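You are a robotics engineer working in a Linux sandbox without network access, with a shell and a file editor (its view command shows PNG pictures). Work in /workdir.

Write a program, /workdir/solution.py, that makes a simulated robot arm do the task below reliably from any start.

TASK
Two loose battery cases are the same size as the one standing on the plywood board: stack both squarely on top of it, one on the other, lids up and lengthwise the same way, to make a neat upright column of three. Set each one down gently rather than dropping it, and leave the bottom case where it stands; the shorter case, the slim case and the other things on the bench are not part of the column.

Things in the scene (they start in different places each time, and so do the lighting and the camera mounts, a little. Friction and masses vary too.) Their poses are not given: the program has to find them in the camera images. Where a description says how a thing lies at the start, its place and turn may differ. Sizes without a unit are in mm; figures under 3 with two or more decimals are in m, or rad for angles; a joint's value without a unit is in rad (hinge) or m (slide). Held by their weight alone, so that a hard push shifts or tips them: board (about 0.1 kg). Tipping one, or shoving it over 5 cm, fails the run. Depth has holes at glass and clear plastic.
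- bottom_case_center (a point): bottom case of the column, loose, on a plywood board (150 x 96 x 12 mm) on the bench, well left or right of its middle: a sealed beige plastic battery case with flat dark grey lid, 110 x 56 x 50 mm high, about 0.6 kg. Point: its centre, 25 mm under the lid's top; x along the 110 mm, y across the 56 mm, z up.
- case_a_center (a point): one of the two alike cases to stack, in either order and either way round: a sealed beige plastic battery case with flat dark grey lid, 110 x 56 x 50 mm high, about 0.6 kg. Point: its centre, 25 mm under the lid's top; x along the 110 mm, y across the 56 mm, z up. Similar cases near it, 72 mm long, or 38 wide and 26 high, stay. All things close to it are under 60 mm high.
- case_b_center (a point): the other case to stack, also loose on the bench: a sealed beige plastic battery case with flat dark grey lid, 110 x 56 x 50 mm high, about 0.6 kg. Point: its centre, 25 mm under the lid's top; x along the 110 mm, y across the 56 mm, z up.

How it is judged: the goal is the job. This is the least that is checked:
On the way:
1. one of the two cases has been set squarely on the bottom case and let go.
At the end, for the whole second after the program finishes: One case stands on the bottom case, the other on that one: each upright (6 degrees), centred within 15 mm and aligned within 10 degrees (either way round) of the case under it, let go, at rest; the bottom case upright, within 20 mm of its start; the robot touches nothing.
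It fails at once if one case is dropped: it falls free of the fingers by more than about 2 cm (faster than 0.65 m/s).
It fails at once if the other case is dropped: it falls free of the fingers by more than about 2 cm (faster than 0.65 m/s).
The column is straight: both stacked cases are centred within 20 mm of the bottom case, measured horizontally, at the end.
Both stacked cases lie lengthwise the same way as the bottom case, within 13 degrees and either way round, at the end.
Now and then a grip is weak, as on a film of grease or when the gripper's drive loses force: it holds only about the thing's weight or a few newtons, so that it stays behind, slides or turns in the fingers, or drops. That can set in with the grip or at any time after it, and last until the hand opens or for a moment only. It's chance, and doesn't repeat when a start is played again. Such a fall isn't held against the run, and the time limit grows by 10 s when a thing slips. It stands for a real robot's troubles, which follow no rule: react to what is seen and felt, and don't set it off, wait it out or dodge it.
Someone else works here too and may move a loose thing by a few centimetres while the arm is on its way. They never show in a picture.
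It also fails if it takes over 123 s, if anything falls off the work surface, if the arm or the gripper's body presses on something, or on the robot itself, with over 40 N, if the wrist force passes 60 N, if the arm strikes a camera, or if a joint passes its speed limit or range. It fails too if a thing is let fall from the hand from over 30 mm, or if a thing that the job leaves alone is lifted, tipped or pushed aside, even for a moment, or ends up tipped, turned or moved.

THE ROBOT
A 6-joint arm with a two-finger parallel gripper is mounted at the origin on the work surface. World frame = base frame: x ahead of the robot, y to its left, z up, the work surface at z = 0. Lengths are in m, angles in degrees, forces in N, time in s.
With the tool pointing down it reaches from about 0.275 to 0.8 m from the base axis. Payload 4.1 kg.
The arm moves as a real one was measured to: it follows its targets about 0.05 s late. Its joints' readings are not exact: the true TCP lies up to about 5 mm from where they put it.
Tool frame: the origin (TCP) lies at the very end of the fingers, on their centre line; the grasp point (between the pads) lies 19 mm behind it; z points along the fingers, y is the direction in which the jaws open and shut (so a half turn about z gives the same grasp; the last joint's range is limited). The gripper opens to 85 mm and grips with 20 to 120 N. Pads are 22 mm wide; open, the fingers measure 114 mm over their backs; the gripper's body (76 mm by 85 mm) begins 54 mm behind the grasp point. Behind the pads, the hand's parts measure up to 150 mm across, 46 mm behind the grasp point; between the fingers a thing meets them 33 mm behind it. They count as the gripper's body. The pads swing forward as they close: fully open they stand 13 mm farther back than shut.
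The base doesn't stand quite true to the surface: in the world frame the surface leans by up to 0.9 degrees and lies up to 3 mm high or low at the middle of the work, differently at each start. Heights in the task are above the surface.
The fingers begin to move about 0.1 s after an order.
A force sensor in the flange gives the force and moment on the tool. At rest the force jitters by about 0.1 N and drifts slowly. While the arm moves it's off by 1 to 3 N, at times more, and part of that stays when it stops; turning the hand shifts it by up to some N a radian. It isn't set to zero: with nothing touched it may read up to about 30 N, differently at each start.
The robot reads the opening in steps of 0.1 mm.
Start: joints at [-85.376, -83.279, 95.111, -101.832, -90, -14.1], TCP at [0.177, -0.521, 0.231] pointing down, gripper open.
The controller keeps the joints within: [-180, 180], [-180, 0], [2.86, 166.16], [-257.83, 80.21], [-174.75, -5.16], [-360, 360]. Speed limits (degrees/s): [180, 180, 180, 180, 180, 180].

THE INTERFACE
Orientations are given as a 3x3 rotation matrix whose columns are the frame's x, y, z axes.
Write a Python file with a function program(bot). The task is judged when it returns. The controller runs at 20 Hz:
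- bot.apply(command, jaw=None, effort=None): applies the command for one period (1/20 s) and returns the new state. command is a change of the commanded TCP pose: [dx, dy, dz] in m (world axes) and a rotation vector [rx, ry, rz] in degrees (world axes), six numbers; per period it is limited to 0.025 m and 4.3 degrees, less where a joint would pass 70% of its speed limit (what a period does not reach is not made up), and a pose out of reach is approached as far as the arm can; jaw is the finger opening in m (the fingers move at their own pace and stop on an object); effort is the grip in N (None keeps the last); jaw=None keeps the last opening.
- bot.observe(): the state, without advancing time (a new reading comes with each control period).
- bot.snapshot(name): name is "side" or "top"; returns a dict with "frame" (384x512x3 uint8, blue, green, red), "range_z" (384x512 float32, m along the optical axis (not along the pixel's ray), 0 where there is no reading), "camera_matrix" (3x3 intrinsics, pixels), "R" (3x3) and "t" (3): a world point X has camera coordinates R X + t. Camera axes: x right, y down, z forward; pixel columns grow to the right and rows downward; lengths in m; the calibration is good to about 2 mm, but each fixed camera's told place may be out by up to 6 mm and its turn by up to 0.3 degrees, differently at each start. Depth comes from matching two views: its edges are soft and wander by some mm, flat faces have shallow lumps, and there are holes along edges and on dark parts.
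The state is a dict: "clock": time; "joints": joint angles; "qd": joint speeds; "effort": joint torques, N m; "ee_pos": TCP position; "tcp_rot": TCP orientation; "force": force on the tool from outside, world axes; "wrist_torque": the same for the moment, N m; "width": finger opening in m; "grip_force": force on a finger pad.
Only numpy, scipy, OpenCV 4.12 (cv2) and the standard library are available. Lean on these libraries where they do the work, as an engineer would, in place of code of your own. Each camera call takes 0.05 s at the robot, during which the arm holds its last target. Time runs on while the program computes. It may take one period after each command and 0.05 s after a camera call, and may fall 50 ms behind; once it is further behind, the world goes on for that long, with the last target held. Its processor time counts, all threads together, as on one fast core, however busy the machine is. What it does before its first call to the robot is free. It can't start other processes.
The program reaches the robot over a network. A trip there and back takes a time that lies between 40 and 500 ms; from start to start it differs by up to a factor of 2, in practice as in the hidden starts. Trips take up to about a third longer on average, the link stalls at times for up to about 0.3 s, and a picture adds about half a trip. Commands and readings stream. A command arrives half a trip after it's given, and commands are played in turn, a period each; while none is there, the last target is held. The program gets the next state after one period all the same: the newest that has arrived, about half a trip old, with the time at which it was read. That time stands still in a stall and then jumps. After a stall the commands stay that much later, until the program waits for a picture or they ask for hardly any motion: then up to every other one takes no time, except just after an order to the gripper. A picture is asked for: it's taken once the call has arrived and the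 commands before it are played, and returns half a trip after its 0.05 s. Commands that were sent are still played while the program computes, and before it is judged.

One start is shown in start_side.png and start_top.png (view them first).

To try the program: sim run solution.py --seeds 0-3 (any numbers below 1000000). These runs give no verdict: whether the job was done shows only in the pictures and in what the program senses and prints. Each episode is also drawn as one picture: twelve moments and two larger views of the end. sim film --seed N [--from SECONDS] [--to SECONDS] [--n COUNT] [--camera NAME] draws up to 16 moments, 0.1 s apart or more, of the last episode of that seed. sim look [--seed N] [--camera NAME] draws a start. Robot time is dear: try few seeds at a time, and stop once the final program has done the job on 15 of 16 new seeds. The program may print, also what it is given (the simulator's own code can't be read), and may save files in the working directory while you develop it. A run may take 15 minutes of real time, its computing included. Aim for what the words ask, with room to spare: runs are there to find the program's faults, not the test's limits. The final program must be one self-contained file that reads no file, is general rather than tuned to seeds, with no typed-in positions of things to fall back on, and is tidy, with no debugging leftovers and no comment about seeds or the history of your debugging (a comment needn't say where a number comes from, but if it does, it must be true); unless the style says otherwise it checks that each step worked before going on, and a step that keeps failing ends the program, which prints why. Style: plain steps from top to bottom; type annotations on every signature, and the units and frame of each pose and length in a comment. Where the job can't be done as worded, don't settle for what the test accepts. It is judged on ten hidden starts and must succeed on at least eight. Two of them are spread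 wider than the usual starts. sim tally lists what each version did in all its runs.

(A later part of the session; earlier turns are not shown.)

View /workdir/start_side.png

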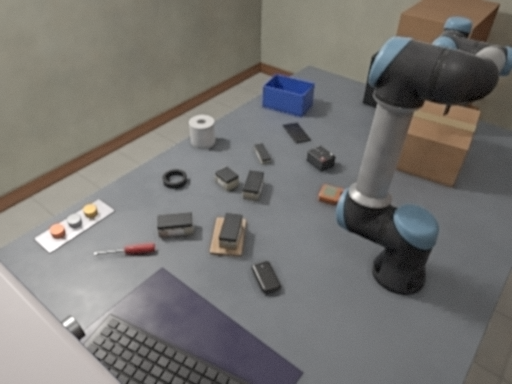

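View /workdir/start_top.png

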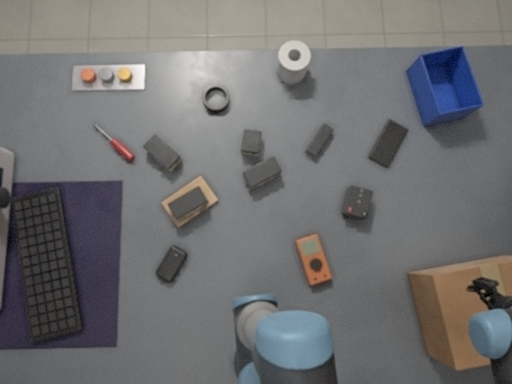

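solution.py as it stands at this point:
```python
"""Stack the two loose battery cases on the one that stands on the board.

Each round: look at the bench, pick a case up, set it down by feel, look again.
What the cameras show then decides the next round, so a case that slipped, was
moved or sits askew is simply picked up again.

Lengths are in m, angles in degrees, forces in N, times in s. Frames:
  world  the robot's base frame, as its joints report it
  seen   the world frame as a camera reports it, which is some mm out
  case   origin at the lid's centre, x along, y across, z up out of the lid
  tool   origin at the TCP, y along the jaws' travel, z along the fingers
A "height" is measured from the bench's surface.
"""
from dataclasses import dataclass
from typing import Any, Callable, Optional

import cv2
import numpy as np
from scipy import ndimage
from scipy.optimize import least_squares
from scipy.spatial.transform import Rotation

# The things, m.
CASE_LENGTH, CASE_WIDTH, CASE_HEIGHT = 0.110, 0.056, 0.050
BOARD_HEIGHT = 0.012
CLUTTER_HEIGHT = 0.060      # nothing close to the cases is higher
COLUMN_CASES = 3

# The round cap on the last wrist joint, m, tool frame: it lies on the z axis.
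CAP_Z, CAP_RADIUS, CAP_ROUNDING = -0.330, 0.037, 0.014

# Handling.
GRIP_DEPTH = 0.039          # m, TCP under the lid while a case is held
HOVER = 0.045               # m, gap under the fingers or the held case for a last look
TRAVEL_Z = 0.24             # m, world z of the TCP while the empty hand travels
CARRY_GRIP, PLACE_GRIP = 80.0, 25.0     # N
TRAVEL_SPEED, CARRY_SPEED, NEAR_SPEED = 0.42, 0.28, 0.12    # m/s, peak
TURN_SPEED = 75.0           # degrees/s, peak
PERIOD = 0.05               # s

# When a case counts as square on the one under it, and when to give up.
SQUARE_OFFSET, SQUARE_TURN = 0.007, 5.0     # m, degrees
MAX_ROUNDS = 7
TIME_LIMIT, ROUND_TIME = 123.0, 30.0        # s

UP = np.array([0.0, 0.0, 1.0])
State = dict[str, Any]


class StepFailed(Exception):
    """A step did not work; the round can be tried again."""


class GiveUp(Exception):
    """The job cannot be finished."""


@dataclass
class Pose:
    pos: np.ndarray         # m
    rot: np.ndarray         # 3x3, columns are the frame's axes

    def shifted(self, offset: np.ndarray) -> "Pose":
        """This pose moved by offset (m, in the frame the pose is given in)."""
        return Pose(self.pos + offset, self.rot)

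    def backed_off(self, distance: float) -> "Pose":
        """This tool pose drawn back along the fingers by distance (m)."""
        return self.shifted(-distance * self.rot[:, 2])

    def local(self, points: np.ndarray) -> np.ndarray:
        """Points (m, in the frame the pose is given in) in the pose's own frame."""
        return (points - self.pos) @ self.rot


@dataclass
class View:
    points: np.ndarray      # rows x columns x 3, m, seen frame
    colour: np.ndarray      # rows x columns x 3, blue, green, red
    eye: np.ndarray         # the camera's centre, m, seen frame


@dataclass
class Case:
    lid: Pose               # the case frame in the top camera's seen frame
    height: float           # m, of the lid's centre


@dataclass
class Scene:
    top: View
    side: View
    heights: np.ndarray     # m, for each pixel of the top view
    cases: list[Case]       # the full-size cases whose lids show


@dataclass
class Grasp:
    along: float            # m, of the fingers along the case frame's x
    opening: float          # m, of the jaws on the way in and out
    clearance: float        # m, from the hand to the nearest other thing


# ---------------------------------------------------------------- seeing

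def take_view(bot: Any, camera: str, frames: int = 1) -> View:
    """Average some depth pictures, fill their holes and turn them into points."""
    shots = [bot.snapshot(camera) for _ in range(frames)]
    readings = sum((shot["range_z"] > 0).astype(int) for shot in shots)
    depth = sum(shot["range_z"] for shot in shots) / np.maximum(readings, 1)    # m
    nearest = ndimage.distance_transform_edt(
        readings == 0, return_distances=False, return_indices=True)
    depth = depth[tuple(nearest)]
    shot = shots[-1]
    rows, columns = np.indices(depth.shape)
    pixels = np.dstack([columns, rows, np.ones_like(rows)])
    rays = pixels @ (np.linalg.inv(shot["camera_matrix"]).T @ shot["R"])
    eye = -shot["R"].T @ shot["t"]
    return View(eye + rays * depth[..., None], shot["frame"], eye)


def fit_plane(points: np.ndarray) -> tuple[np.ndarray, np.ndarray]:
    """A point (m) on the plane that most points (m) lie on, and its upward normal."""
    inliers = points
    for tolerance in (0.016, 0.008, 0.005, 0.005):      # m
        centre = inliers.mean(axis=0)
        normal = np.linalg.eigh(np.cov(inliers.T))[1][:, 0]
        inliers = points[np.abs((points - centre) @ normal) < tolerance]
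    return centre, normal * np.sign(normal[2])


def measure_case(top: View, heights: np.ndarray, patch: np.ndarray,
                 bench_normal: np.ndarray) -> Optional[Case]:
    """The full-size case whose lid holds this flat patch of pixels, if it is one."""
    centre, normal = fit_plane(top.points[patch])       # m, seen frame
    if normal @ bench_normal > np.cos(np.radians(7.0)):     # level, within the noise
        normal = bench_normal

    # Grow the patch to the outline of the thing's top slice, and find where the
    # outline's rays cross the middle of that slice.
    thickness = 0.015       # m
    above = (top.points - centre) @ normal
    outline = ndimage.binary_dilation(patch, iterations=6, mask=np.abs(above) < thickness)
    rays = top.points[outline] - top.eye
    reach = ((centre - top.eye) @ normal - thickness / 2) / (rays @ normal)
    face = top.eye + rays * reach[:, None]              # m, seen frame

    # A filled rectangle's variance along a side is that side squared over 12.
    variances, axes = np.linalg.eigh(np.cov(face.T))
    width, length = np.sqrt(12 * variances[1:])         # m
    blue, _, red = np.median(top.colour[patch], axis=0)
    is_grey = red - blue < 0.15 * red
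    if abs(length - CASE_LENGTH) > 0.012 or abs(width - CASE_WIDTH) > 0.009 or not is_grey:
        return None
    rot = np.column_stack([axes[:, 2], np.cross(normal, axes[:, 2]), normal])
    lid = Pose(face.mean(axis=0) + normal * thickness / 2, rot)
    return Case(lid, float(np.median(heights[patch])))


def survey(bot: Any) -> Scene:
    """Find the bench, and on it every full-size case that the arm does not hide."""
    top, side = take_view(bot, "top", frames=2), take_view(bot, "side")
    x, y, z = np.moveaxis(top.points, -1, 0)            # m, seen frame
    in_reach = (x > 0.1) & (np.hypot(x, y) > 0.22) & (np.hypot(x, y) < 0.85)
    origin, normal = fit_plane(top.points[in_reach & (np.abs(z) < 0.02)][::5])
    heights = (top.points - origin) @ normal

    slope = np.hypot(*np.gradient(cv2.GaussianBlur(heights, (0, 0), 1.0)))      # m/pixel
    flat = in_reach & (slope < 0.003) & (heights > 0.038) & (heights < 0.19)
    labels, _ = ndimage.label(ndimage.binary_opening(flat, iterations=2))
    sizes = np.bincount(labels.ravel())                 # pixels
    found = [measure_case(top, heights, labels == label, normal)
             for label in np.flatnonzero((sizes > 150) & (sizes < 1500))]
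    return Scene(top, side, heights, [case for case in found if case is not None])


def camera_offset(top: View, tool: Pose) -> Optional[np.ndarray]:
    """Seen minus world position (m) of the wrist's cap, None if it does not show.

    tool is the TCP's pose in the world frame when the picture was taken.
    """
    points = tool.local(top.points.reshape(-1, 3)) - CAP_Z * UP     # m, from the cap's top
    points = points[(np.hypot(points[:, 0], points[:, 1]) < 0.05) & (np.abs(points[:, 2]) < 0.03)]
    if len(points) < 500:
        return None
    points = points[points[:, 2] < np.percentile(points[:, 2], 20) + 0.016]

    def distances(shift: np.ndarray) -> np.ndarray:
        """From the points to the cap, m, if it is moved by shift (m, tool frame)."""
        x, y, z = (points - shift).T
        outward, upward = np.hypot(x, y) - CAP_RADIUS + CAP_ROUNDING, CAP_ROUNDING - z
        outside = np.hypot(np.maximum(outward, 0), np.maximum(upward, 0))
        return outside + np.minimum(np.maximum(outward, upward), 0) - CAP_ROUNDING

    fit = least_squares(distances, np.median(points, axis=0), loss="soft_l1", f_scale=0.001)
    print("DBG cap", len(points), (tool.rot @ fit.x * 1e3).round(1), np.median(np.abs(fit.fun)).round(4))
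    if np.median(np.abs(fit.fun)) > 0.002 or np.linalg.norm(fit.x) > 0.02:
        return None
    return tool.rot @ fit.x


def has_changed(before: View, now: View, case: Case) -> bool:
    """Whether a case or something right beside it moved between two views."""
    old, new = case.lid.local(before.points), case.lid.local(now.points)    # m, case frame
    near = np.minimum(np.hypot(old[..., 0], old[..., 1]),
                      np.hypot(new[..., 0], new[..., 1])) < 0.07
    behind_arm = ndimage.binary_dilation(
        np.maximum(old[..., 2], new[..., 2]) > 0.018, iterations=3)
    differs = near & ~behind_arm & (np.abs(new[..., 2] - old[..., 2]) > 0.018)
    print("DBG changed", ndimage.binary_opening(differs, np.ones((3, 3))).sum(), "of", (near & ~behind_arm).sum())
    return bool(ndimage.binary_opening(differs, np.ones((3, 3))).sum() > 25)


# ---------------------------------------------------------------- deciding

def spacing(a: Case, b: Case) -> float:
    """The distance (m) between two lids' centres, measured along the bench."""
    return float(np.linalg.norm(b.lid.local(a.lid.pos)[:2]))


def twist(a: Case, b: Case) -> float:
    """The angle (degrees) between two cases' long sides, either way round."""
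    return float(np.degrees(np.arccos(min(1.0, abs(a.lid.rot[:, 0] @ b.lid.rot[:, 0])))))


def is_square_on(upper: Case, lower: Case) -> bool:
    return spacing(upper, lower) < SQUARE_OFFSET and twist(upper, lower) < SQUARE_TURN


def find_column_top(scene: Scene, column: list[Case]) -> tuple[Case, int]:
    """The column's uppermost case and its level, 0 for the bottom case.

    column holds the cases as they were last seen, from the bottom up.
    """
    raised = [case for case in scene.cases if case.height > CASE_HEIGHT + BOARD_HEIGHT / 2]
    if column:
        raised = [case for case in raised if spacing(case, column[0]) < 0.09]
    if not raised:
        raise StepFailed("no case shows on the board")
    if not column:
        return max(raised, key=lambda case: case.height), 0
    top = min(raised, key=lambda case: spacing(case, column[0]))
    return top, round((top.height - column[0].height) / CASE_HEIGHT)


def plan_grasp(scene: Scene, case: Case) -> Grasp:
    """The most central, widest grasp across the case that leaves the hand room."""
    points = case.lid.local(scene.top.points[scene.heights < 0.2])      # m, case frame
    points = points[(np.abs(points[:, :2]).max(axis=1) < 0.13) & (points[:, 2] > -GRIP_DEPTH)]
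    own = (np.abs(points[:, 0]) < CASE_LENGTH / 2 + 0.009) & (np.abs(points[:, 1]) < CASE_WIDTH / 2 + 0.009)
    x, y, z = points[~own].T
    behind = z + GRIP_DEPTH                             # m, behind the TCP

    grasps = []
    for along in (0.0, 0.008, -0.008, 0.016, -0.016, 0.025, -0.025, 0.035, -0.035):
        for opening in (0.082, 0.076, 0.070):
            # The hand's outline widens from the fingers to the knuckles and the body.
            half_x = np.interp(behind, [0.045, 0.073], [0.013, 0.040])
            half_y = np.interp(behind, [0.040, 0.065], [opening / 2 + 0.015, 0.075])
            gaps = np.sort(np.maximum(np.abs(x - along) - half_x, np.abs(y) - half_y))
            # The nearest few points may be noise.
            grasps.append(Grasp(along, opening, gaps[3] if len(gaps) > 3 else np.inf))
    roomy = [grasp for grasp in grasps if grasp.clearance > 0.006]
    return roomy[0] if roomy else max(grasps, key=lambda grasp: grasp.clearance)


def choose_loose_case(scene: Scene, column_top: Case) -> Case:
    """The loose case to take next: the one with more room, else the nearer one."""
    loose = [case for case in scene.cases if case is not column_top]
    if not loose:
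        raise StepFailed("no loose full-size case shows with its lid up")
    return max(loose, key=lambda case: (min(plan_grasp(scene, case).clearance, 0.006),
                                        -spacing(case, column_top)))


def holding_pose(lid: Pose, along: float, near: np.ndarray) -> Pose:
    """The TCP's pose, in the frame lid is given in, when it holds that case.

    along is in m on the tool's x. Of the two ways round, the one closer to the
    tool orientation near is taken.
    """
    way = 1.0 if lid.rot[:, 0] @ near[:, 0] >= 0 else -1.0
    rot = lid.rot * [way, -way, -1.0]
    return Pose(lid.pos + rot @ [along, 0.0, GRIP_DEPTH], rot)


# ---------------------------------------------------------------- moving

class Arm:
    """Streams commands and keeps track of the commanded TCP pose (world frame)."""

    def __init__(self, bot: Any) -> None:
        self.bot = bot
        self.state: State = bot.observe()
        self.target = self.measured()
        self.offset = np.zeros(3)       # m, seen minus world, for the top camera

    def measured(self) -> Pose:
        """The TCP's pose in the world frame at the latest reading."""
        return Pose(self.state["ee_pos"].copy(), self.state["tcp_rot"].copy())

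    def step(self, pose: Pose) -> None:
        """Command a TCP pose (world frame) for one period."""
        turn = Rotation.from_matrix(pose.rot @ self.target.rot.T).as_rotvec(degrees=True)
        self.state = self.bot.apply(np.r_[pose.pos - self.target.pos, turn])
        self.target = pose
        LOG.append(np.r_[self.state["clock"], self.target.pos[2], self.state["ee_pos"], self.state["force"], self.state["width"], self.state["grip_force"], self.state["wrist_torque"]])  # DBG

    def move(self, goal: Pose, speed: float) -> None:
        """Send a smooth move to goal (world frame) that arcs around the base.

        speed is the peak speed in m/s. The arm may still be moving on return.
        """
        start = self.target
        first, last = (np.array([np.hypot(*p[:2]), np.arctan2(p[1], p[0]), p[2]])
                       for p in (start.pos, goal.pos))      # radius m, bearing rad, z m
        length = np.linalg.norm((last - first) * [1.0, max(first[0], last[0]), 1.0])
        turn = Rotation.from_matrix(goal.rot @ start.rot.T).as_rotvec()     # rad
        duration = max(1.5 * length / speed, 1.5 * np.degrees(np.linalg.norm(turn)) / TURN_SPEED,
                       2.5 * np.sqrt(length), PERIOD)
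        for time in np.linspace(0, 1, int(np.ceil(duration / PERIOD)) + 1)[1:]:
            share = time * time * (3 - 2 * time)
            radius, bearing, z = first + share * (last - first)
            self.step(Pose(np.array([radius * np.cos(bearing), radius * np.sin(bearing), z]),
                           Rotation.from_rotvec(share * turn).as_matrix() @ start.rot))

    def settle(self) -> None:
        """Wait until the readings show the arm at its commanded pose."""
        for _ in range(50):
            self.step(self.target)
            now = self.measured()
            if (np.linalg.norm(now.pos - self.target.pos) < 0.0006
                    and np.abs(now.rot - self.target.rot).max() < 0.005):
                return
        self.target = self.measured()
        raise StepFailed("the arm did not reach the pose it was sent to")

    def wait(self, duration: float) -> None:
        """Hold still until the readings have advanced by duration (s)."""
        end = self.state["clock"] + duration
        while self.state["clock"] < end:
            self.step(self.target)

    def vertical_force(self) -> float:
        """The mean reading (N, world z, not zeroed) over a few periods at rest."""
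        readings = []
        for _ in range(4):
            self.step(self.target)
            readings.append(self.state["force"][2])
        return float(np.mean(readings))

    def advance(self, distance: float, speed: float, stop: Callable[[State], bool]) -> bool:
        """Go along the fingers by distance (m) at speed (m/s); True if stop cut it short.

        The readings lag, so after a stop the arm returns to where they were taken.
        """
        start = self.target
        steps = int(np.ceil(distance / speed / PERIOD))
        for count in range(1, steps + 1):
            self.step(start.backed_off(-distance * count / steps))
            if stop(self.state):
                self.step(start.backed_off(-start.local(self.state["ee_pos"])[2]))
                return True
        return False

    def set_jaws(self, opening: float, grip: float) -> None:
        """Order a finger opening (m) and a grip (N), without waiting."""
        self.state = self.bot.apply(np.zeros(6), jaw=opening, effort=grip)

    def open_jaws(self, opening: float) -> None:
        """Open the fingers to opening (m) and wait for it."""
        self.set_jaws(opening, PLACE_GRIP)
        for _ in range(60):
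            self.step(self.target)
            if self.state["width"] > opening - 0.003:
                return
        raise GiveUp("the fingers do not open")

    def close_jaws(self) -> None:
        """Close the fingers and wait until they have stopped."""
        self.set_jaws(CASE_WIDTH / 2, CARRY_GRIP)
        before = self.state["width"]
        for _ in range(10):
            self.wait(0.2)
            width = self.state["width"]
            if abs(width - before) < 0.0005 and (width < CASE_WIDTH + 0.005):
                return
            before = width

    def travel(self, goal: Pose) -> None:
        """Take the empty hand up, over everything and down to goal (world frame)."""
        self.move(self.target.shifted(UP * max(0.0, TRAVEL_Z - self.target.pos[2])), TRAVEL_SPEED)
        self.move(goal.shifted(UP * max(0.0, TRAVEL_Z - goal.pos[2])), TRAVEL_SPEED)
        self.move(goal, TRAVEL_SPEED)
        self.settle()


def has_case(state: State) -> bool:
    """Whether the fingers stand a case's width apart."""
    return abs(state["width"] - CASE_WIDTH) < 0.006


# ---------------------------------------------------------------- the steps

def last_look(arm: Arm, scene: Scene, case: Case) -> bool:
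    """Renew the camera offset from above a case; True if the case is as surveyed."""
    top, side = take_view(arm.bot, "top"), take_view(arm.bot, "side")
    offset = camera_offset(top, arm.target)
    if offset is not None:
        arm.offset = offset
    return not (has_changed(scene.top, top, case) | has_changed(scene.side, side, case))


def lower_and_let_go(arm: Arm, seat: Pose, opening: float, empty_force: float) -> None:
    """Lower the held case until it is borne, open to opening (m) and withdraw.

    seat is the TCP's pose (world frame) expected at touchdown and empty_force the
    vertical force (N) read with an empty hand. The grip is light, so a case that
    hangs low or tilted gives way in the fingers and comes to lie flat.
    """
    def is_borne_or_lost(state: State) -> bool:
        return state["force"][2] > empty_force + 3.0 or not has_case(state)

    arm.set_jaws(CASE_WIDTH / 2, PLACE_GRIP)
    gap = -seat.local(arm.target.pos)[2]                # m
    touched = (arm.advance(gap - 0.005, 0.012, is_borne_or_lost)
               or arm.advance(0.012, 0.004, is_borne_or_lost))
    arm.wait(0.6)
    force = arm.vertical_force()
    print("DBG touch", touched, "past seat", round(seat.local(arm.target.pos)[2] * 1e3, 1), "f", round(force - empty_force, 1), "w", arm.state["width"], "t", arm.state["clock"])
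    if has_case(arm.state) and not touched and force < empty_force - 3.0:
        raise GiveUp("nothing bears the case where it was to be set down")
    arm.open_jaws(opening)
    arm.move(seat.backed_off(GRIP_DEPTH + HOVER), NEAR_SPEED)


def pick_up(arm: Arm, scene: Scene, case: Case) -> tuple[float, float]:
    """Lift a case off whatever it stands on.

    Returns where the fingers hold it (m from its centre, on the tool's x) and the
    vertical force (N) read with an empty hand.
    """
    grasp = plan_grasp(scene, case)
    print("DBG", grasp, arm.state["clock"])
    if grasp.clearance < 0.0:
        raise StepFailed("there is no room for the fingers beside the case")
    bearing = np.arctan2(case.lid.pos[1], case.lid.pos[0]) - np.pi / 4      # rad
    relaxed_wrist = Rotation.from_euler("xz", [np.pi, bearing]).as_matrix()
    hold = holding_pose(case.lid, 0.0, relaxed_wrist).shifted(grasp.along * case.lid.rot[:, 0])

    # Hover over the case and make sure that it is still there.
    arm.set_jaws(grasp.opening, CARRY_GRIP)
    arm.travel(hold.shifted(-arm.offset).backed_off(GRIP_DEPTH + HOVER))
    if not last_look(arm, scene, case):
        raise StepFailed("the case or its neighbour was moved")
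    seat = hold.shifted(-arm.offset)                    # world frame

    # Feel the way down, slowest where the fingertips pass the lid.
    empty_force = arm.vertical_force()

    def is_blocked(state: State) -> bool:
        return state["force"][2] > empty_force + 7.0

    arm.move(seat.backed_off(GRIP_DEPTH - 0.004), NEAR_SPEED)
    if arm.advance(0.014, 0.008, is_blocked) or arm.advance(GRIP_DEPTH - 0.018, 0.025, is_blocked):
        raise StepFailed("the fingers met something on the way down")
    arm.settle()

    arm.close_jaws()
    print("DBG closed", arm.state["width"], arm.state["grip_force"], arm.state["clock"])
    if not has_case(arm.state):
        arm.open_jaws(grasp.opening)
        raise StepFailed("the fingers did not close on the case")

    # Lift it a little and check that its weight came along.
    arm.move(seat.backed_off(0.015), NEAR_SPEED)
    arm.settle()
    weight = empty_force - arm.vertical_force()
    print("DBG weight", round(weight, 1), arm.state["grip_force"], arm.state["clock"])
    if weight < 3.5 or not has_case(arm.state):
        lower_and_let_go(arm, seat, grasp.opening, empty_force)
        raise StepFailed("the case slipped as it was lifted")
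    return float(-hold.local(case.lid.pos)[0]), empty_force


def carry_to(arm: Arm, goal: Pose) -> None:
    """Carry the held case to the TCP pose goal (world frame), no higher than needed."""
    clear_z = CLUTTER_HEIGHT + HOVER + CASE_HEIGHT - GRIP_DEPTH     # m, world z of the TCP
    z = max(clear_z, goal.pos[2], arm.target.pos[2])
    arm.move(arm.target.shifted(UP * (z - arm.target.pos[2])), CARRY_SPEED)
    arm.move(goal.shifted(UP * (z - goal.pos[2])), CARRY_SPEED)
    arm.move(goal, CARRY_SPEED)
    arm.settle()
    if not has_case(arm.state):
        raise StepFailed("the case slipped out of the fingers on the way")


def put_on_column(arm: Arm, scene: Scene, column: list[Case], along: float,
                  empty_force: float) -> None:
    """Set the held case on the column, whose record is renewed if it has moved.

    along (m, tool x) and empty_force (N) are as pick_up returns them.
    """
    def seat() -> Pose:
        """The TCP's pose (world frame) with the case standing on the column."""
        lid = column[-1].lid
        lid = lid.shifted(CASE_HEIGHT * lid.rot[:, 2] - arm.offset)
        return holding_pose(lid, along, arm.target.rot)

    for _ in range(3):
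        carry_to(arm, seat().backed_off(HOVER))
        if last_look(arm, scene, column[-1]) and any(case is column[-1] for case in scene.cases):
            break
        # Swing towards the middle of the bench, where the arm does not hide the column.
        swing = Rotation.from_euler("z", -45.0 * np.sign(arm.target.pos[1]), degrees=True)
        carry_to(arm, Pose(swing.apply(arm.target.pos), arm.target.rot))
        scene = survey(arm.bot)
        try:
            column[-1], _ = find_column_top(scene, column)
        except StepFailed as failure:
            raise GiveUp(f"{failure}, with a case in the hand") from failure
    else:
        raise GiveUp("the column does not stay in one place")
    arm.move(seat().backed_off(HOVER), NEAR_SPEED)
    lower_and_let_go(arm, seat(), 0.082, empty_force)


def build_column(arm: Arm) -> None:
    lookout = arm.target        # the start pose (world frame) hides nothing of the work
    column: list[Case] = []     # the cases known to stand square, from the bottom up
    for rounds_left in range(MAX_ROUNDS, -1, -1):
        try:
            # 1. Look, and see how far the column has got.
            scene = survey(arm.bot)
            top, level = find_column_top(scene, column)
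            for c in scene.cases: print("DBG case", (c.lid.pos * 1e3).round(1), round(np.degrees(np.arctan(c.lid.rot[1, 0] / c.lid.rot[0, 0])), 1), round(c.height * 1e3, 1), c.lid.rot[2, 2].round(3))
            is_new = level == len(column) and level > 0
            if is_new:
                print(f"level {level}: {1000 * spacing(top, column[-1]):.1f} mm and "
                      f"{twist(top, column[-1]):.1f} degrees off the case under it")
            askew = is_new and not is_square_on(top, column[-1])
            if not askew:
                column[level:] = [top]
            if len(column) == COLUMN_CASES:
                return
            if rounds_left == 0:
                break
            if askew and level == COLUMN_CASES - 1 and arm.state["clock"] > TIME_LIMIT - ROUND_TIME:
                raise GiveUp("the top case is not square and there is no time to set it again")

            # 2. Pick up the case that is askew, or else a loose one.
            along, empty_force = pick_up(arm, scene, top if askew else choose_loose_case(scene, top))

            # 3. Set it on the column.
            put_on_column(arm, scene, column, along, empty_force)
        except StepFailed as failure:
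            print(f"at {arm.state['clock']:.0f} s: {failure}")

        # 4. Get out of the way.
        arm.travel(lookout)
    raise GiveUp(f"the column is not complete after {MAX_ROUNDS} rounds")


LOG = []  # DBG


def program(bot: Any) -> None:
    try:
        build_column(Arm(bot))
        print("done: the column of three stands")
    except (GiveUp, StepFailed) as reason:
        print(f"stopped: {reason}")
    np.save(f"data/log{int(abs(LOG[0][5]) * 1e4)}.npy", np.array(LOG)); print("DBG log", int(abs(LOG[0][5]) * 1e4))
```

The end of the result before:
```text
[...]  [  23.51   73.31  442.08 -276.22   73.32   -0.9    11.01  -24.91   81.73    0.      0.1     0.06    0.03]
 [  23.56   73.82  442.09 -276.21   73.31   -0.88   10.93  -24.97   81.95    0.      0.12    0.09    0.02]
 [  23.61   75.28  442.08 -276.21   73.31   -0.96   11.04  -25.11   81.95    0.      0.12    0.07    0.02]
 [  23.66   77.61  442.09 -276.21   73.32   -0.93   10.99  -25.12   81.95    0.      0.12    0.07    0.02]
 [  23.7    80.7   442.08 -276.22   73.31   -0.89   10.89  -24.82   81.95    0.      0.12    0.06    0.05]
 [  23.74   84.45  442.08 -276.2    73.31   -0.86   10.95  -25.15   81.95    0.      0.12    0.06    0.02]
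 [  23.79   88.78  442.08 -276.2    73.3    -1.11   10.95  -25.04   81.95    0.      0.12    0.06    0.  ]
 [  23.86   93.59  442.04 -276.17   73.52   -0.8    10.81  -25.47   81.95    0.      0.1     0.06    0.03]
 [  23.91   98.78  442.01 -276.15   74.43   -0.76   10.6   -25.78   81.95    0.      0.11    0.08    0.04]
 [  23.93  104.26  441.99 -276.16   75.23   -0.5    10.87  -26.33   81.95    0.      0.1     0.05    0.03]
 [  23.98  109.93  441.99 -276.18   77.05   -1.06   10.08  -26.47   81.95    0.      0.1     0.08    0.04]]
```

```bash
cd /workdir; python3 - <<'E'
s=open("solution.py").read()
s=s.replace("< 0.0006","< 0.0015").replace("< 0.005):","< 0.008):")
s=s[:s.index("def program(")]+'''
import pickle
def program(bot):
    arm=Arm(bot); scene=survey(bot); top,_=find_column_top(scene,[]); case=choose_loose_case(scene,top)
    hold=holding_pose(case.lid,0,arm.target.rot)
    arm.travel(hold.backed_off(GRIP_DEPTH+HOVER)); last_look(arm,scene,case); seat=hold.shifted(-arm.offset)
    # fingertip on the lid
    p=seat.shifted(seat.rot[:,1]*0.04); arm.move(p.backed_off(GRIP_DEPTH+.004),.1); arm.settle(); f0=arm.vertical_force()
    arm.advance(.025,.003,lambda s:s["force"][2]>f0+4); print("tip touches: TCP under lid",GRIP_DEPTH+p.local(arm.target.pos)[2])
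    arm.move(p.backed_off(GRIP_DEPTH+.02),.1); arm.move(seat.backed_off(GRIP_DEPTH+.02),.1)
    shots=[]
    for eff in (20,30):
        arm.move(seat.backed_off(.018),.05); arm.settle(); f0=arm.vertical_force()
        arm.set_jaws(.028,eff); arm.wait(1.5); print(eff,arm.state["grip_force"],arm.state["width"])
        for i in range(1,14):
            arm.move(seat.backed_off(.018-.0007*i),.05); arm.wait(.6); f=arm.vertical_force()-f0
            print("  ",round(.7*i,1),round(f,1),round(arm.state["ee_pos"][2]*1e3,1),round(arm.state["grip_force"],1))
            if f>36: break
        arm.move(seat.backed_off(.06),.05); arm.wait(1); z=arm.state["ee_pos"][2]
        shots.append((arm.target.pos,arm.target.rot,arm.offset,bot.snapshot("side"),bot.snapshot("top")))
        print("w",arm.vertical_force()-f0)
        arm.move(seat.backed_off(.021),.05); arm.settle(); arm.advance(.02,.003,lambda s:s["force"][2]>f0+1); print("down at",-seat.local(arm.target.pos)[2]); arm.wait(.6)
        arm.open_jaws(.082)
    pickle.dump(shots,open("data/held.pkl","wb"))
'''
open("exp1.py","w").write(s)
E
sim run exp1.py --seeds 2
```

```bash
cd /workdir; cat > an5.py <<'E'
import numpy as np,pickle,cv2,importlib
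import solution as S
class Bot:
    def __init__(s,d): s.d={n:[x for m,x in d if m==n] for n in("top","side")}; s.i=0
    def snapshot(s,n): s.i+=1; return s.d[n][s.i%2]
rows=[]
for k in range(4):
    d=pickle.load(open(f"data/c{k}.pkl","rb")); sc=S.survey(Bot(d)); s=d[0][1]; row=[]
    im=(d[0][1]["frame"]/2+d[2][1]["frame"]/2)
    for c in sc.cases:
        P=c.lid.pos+np.array([[1,1,0],[1,-1,0],[-1,-1,0],[-1,1,0]])*[.055,.028,0]@c.lid.rot.T
        q=(P@s["R"].T+s["t"])@s["camera_matrix"].T; q=q[:,:2]/q[:,2:]; o=q.mean(0).astype(int)-30
        t=cv2.resize(np.clip((im[o[1]:o[1]+60,o[0]:o[0]+60]-30)*1.7,0,255).astype(np.uint8),None,fx=7,fy=7,interpolation=cv2.INTER_CUBIC)
        cv2.polylines(t,[(((q-o+.5)*7-.5)*16).astype(np.int32)],True,(0,0,255),1,cv2.LINE_AA,4); row.append(t)
    rows.append(np.vstack(row))
cv2.imwrite("pics/a.png",np.hstack(rows))
E
python3 an5.py
```

View /workdir/pics/a.png

```text
seed 2: ran (47.33 s)
  peaks (forces smoothed over 0.04 s; joint_speed as a share of its limit): {'wrist_N': 39.92, 'joint_speed': 0.2}; upsets: ['case_a was moved 19 mm at 6.1 s']
  printed:
    DBG cap 829 [ 5.4 -3.2  3.4] 0.0011
    DBG changed 0 of 89
    DBG changed 37 of 1137
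    tip touches: TCP under lid 0.012479321305009724
    20 24.709787964820862 0.05555
       0.7 10.2 31.0 25.6
       1.4 16.9 30.9 26.4
       2.1 23.6 30.8 27.2
       2.8 30.1 30.6 28.0
       3.5 36.5 30.5 28.8
    w -6.120539930971635
    down at 0.018263743310571248
    30 36.21513783931732 0.055220000000000005
       0.7 10.5 31.0 37.2
       1.4 17.2 30.9 38.0
       2.1 23.9 30.8 38.7
       2.8 30.6 30.7 39.5
       3.5 37.7 30.6 40.3
    w -6.446042956958792
    down at 0.018265515728666058
seed 2 drawn, picture: /workdir/pics/film_10_2.png
1 run
```

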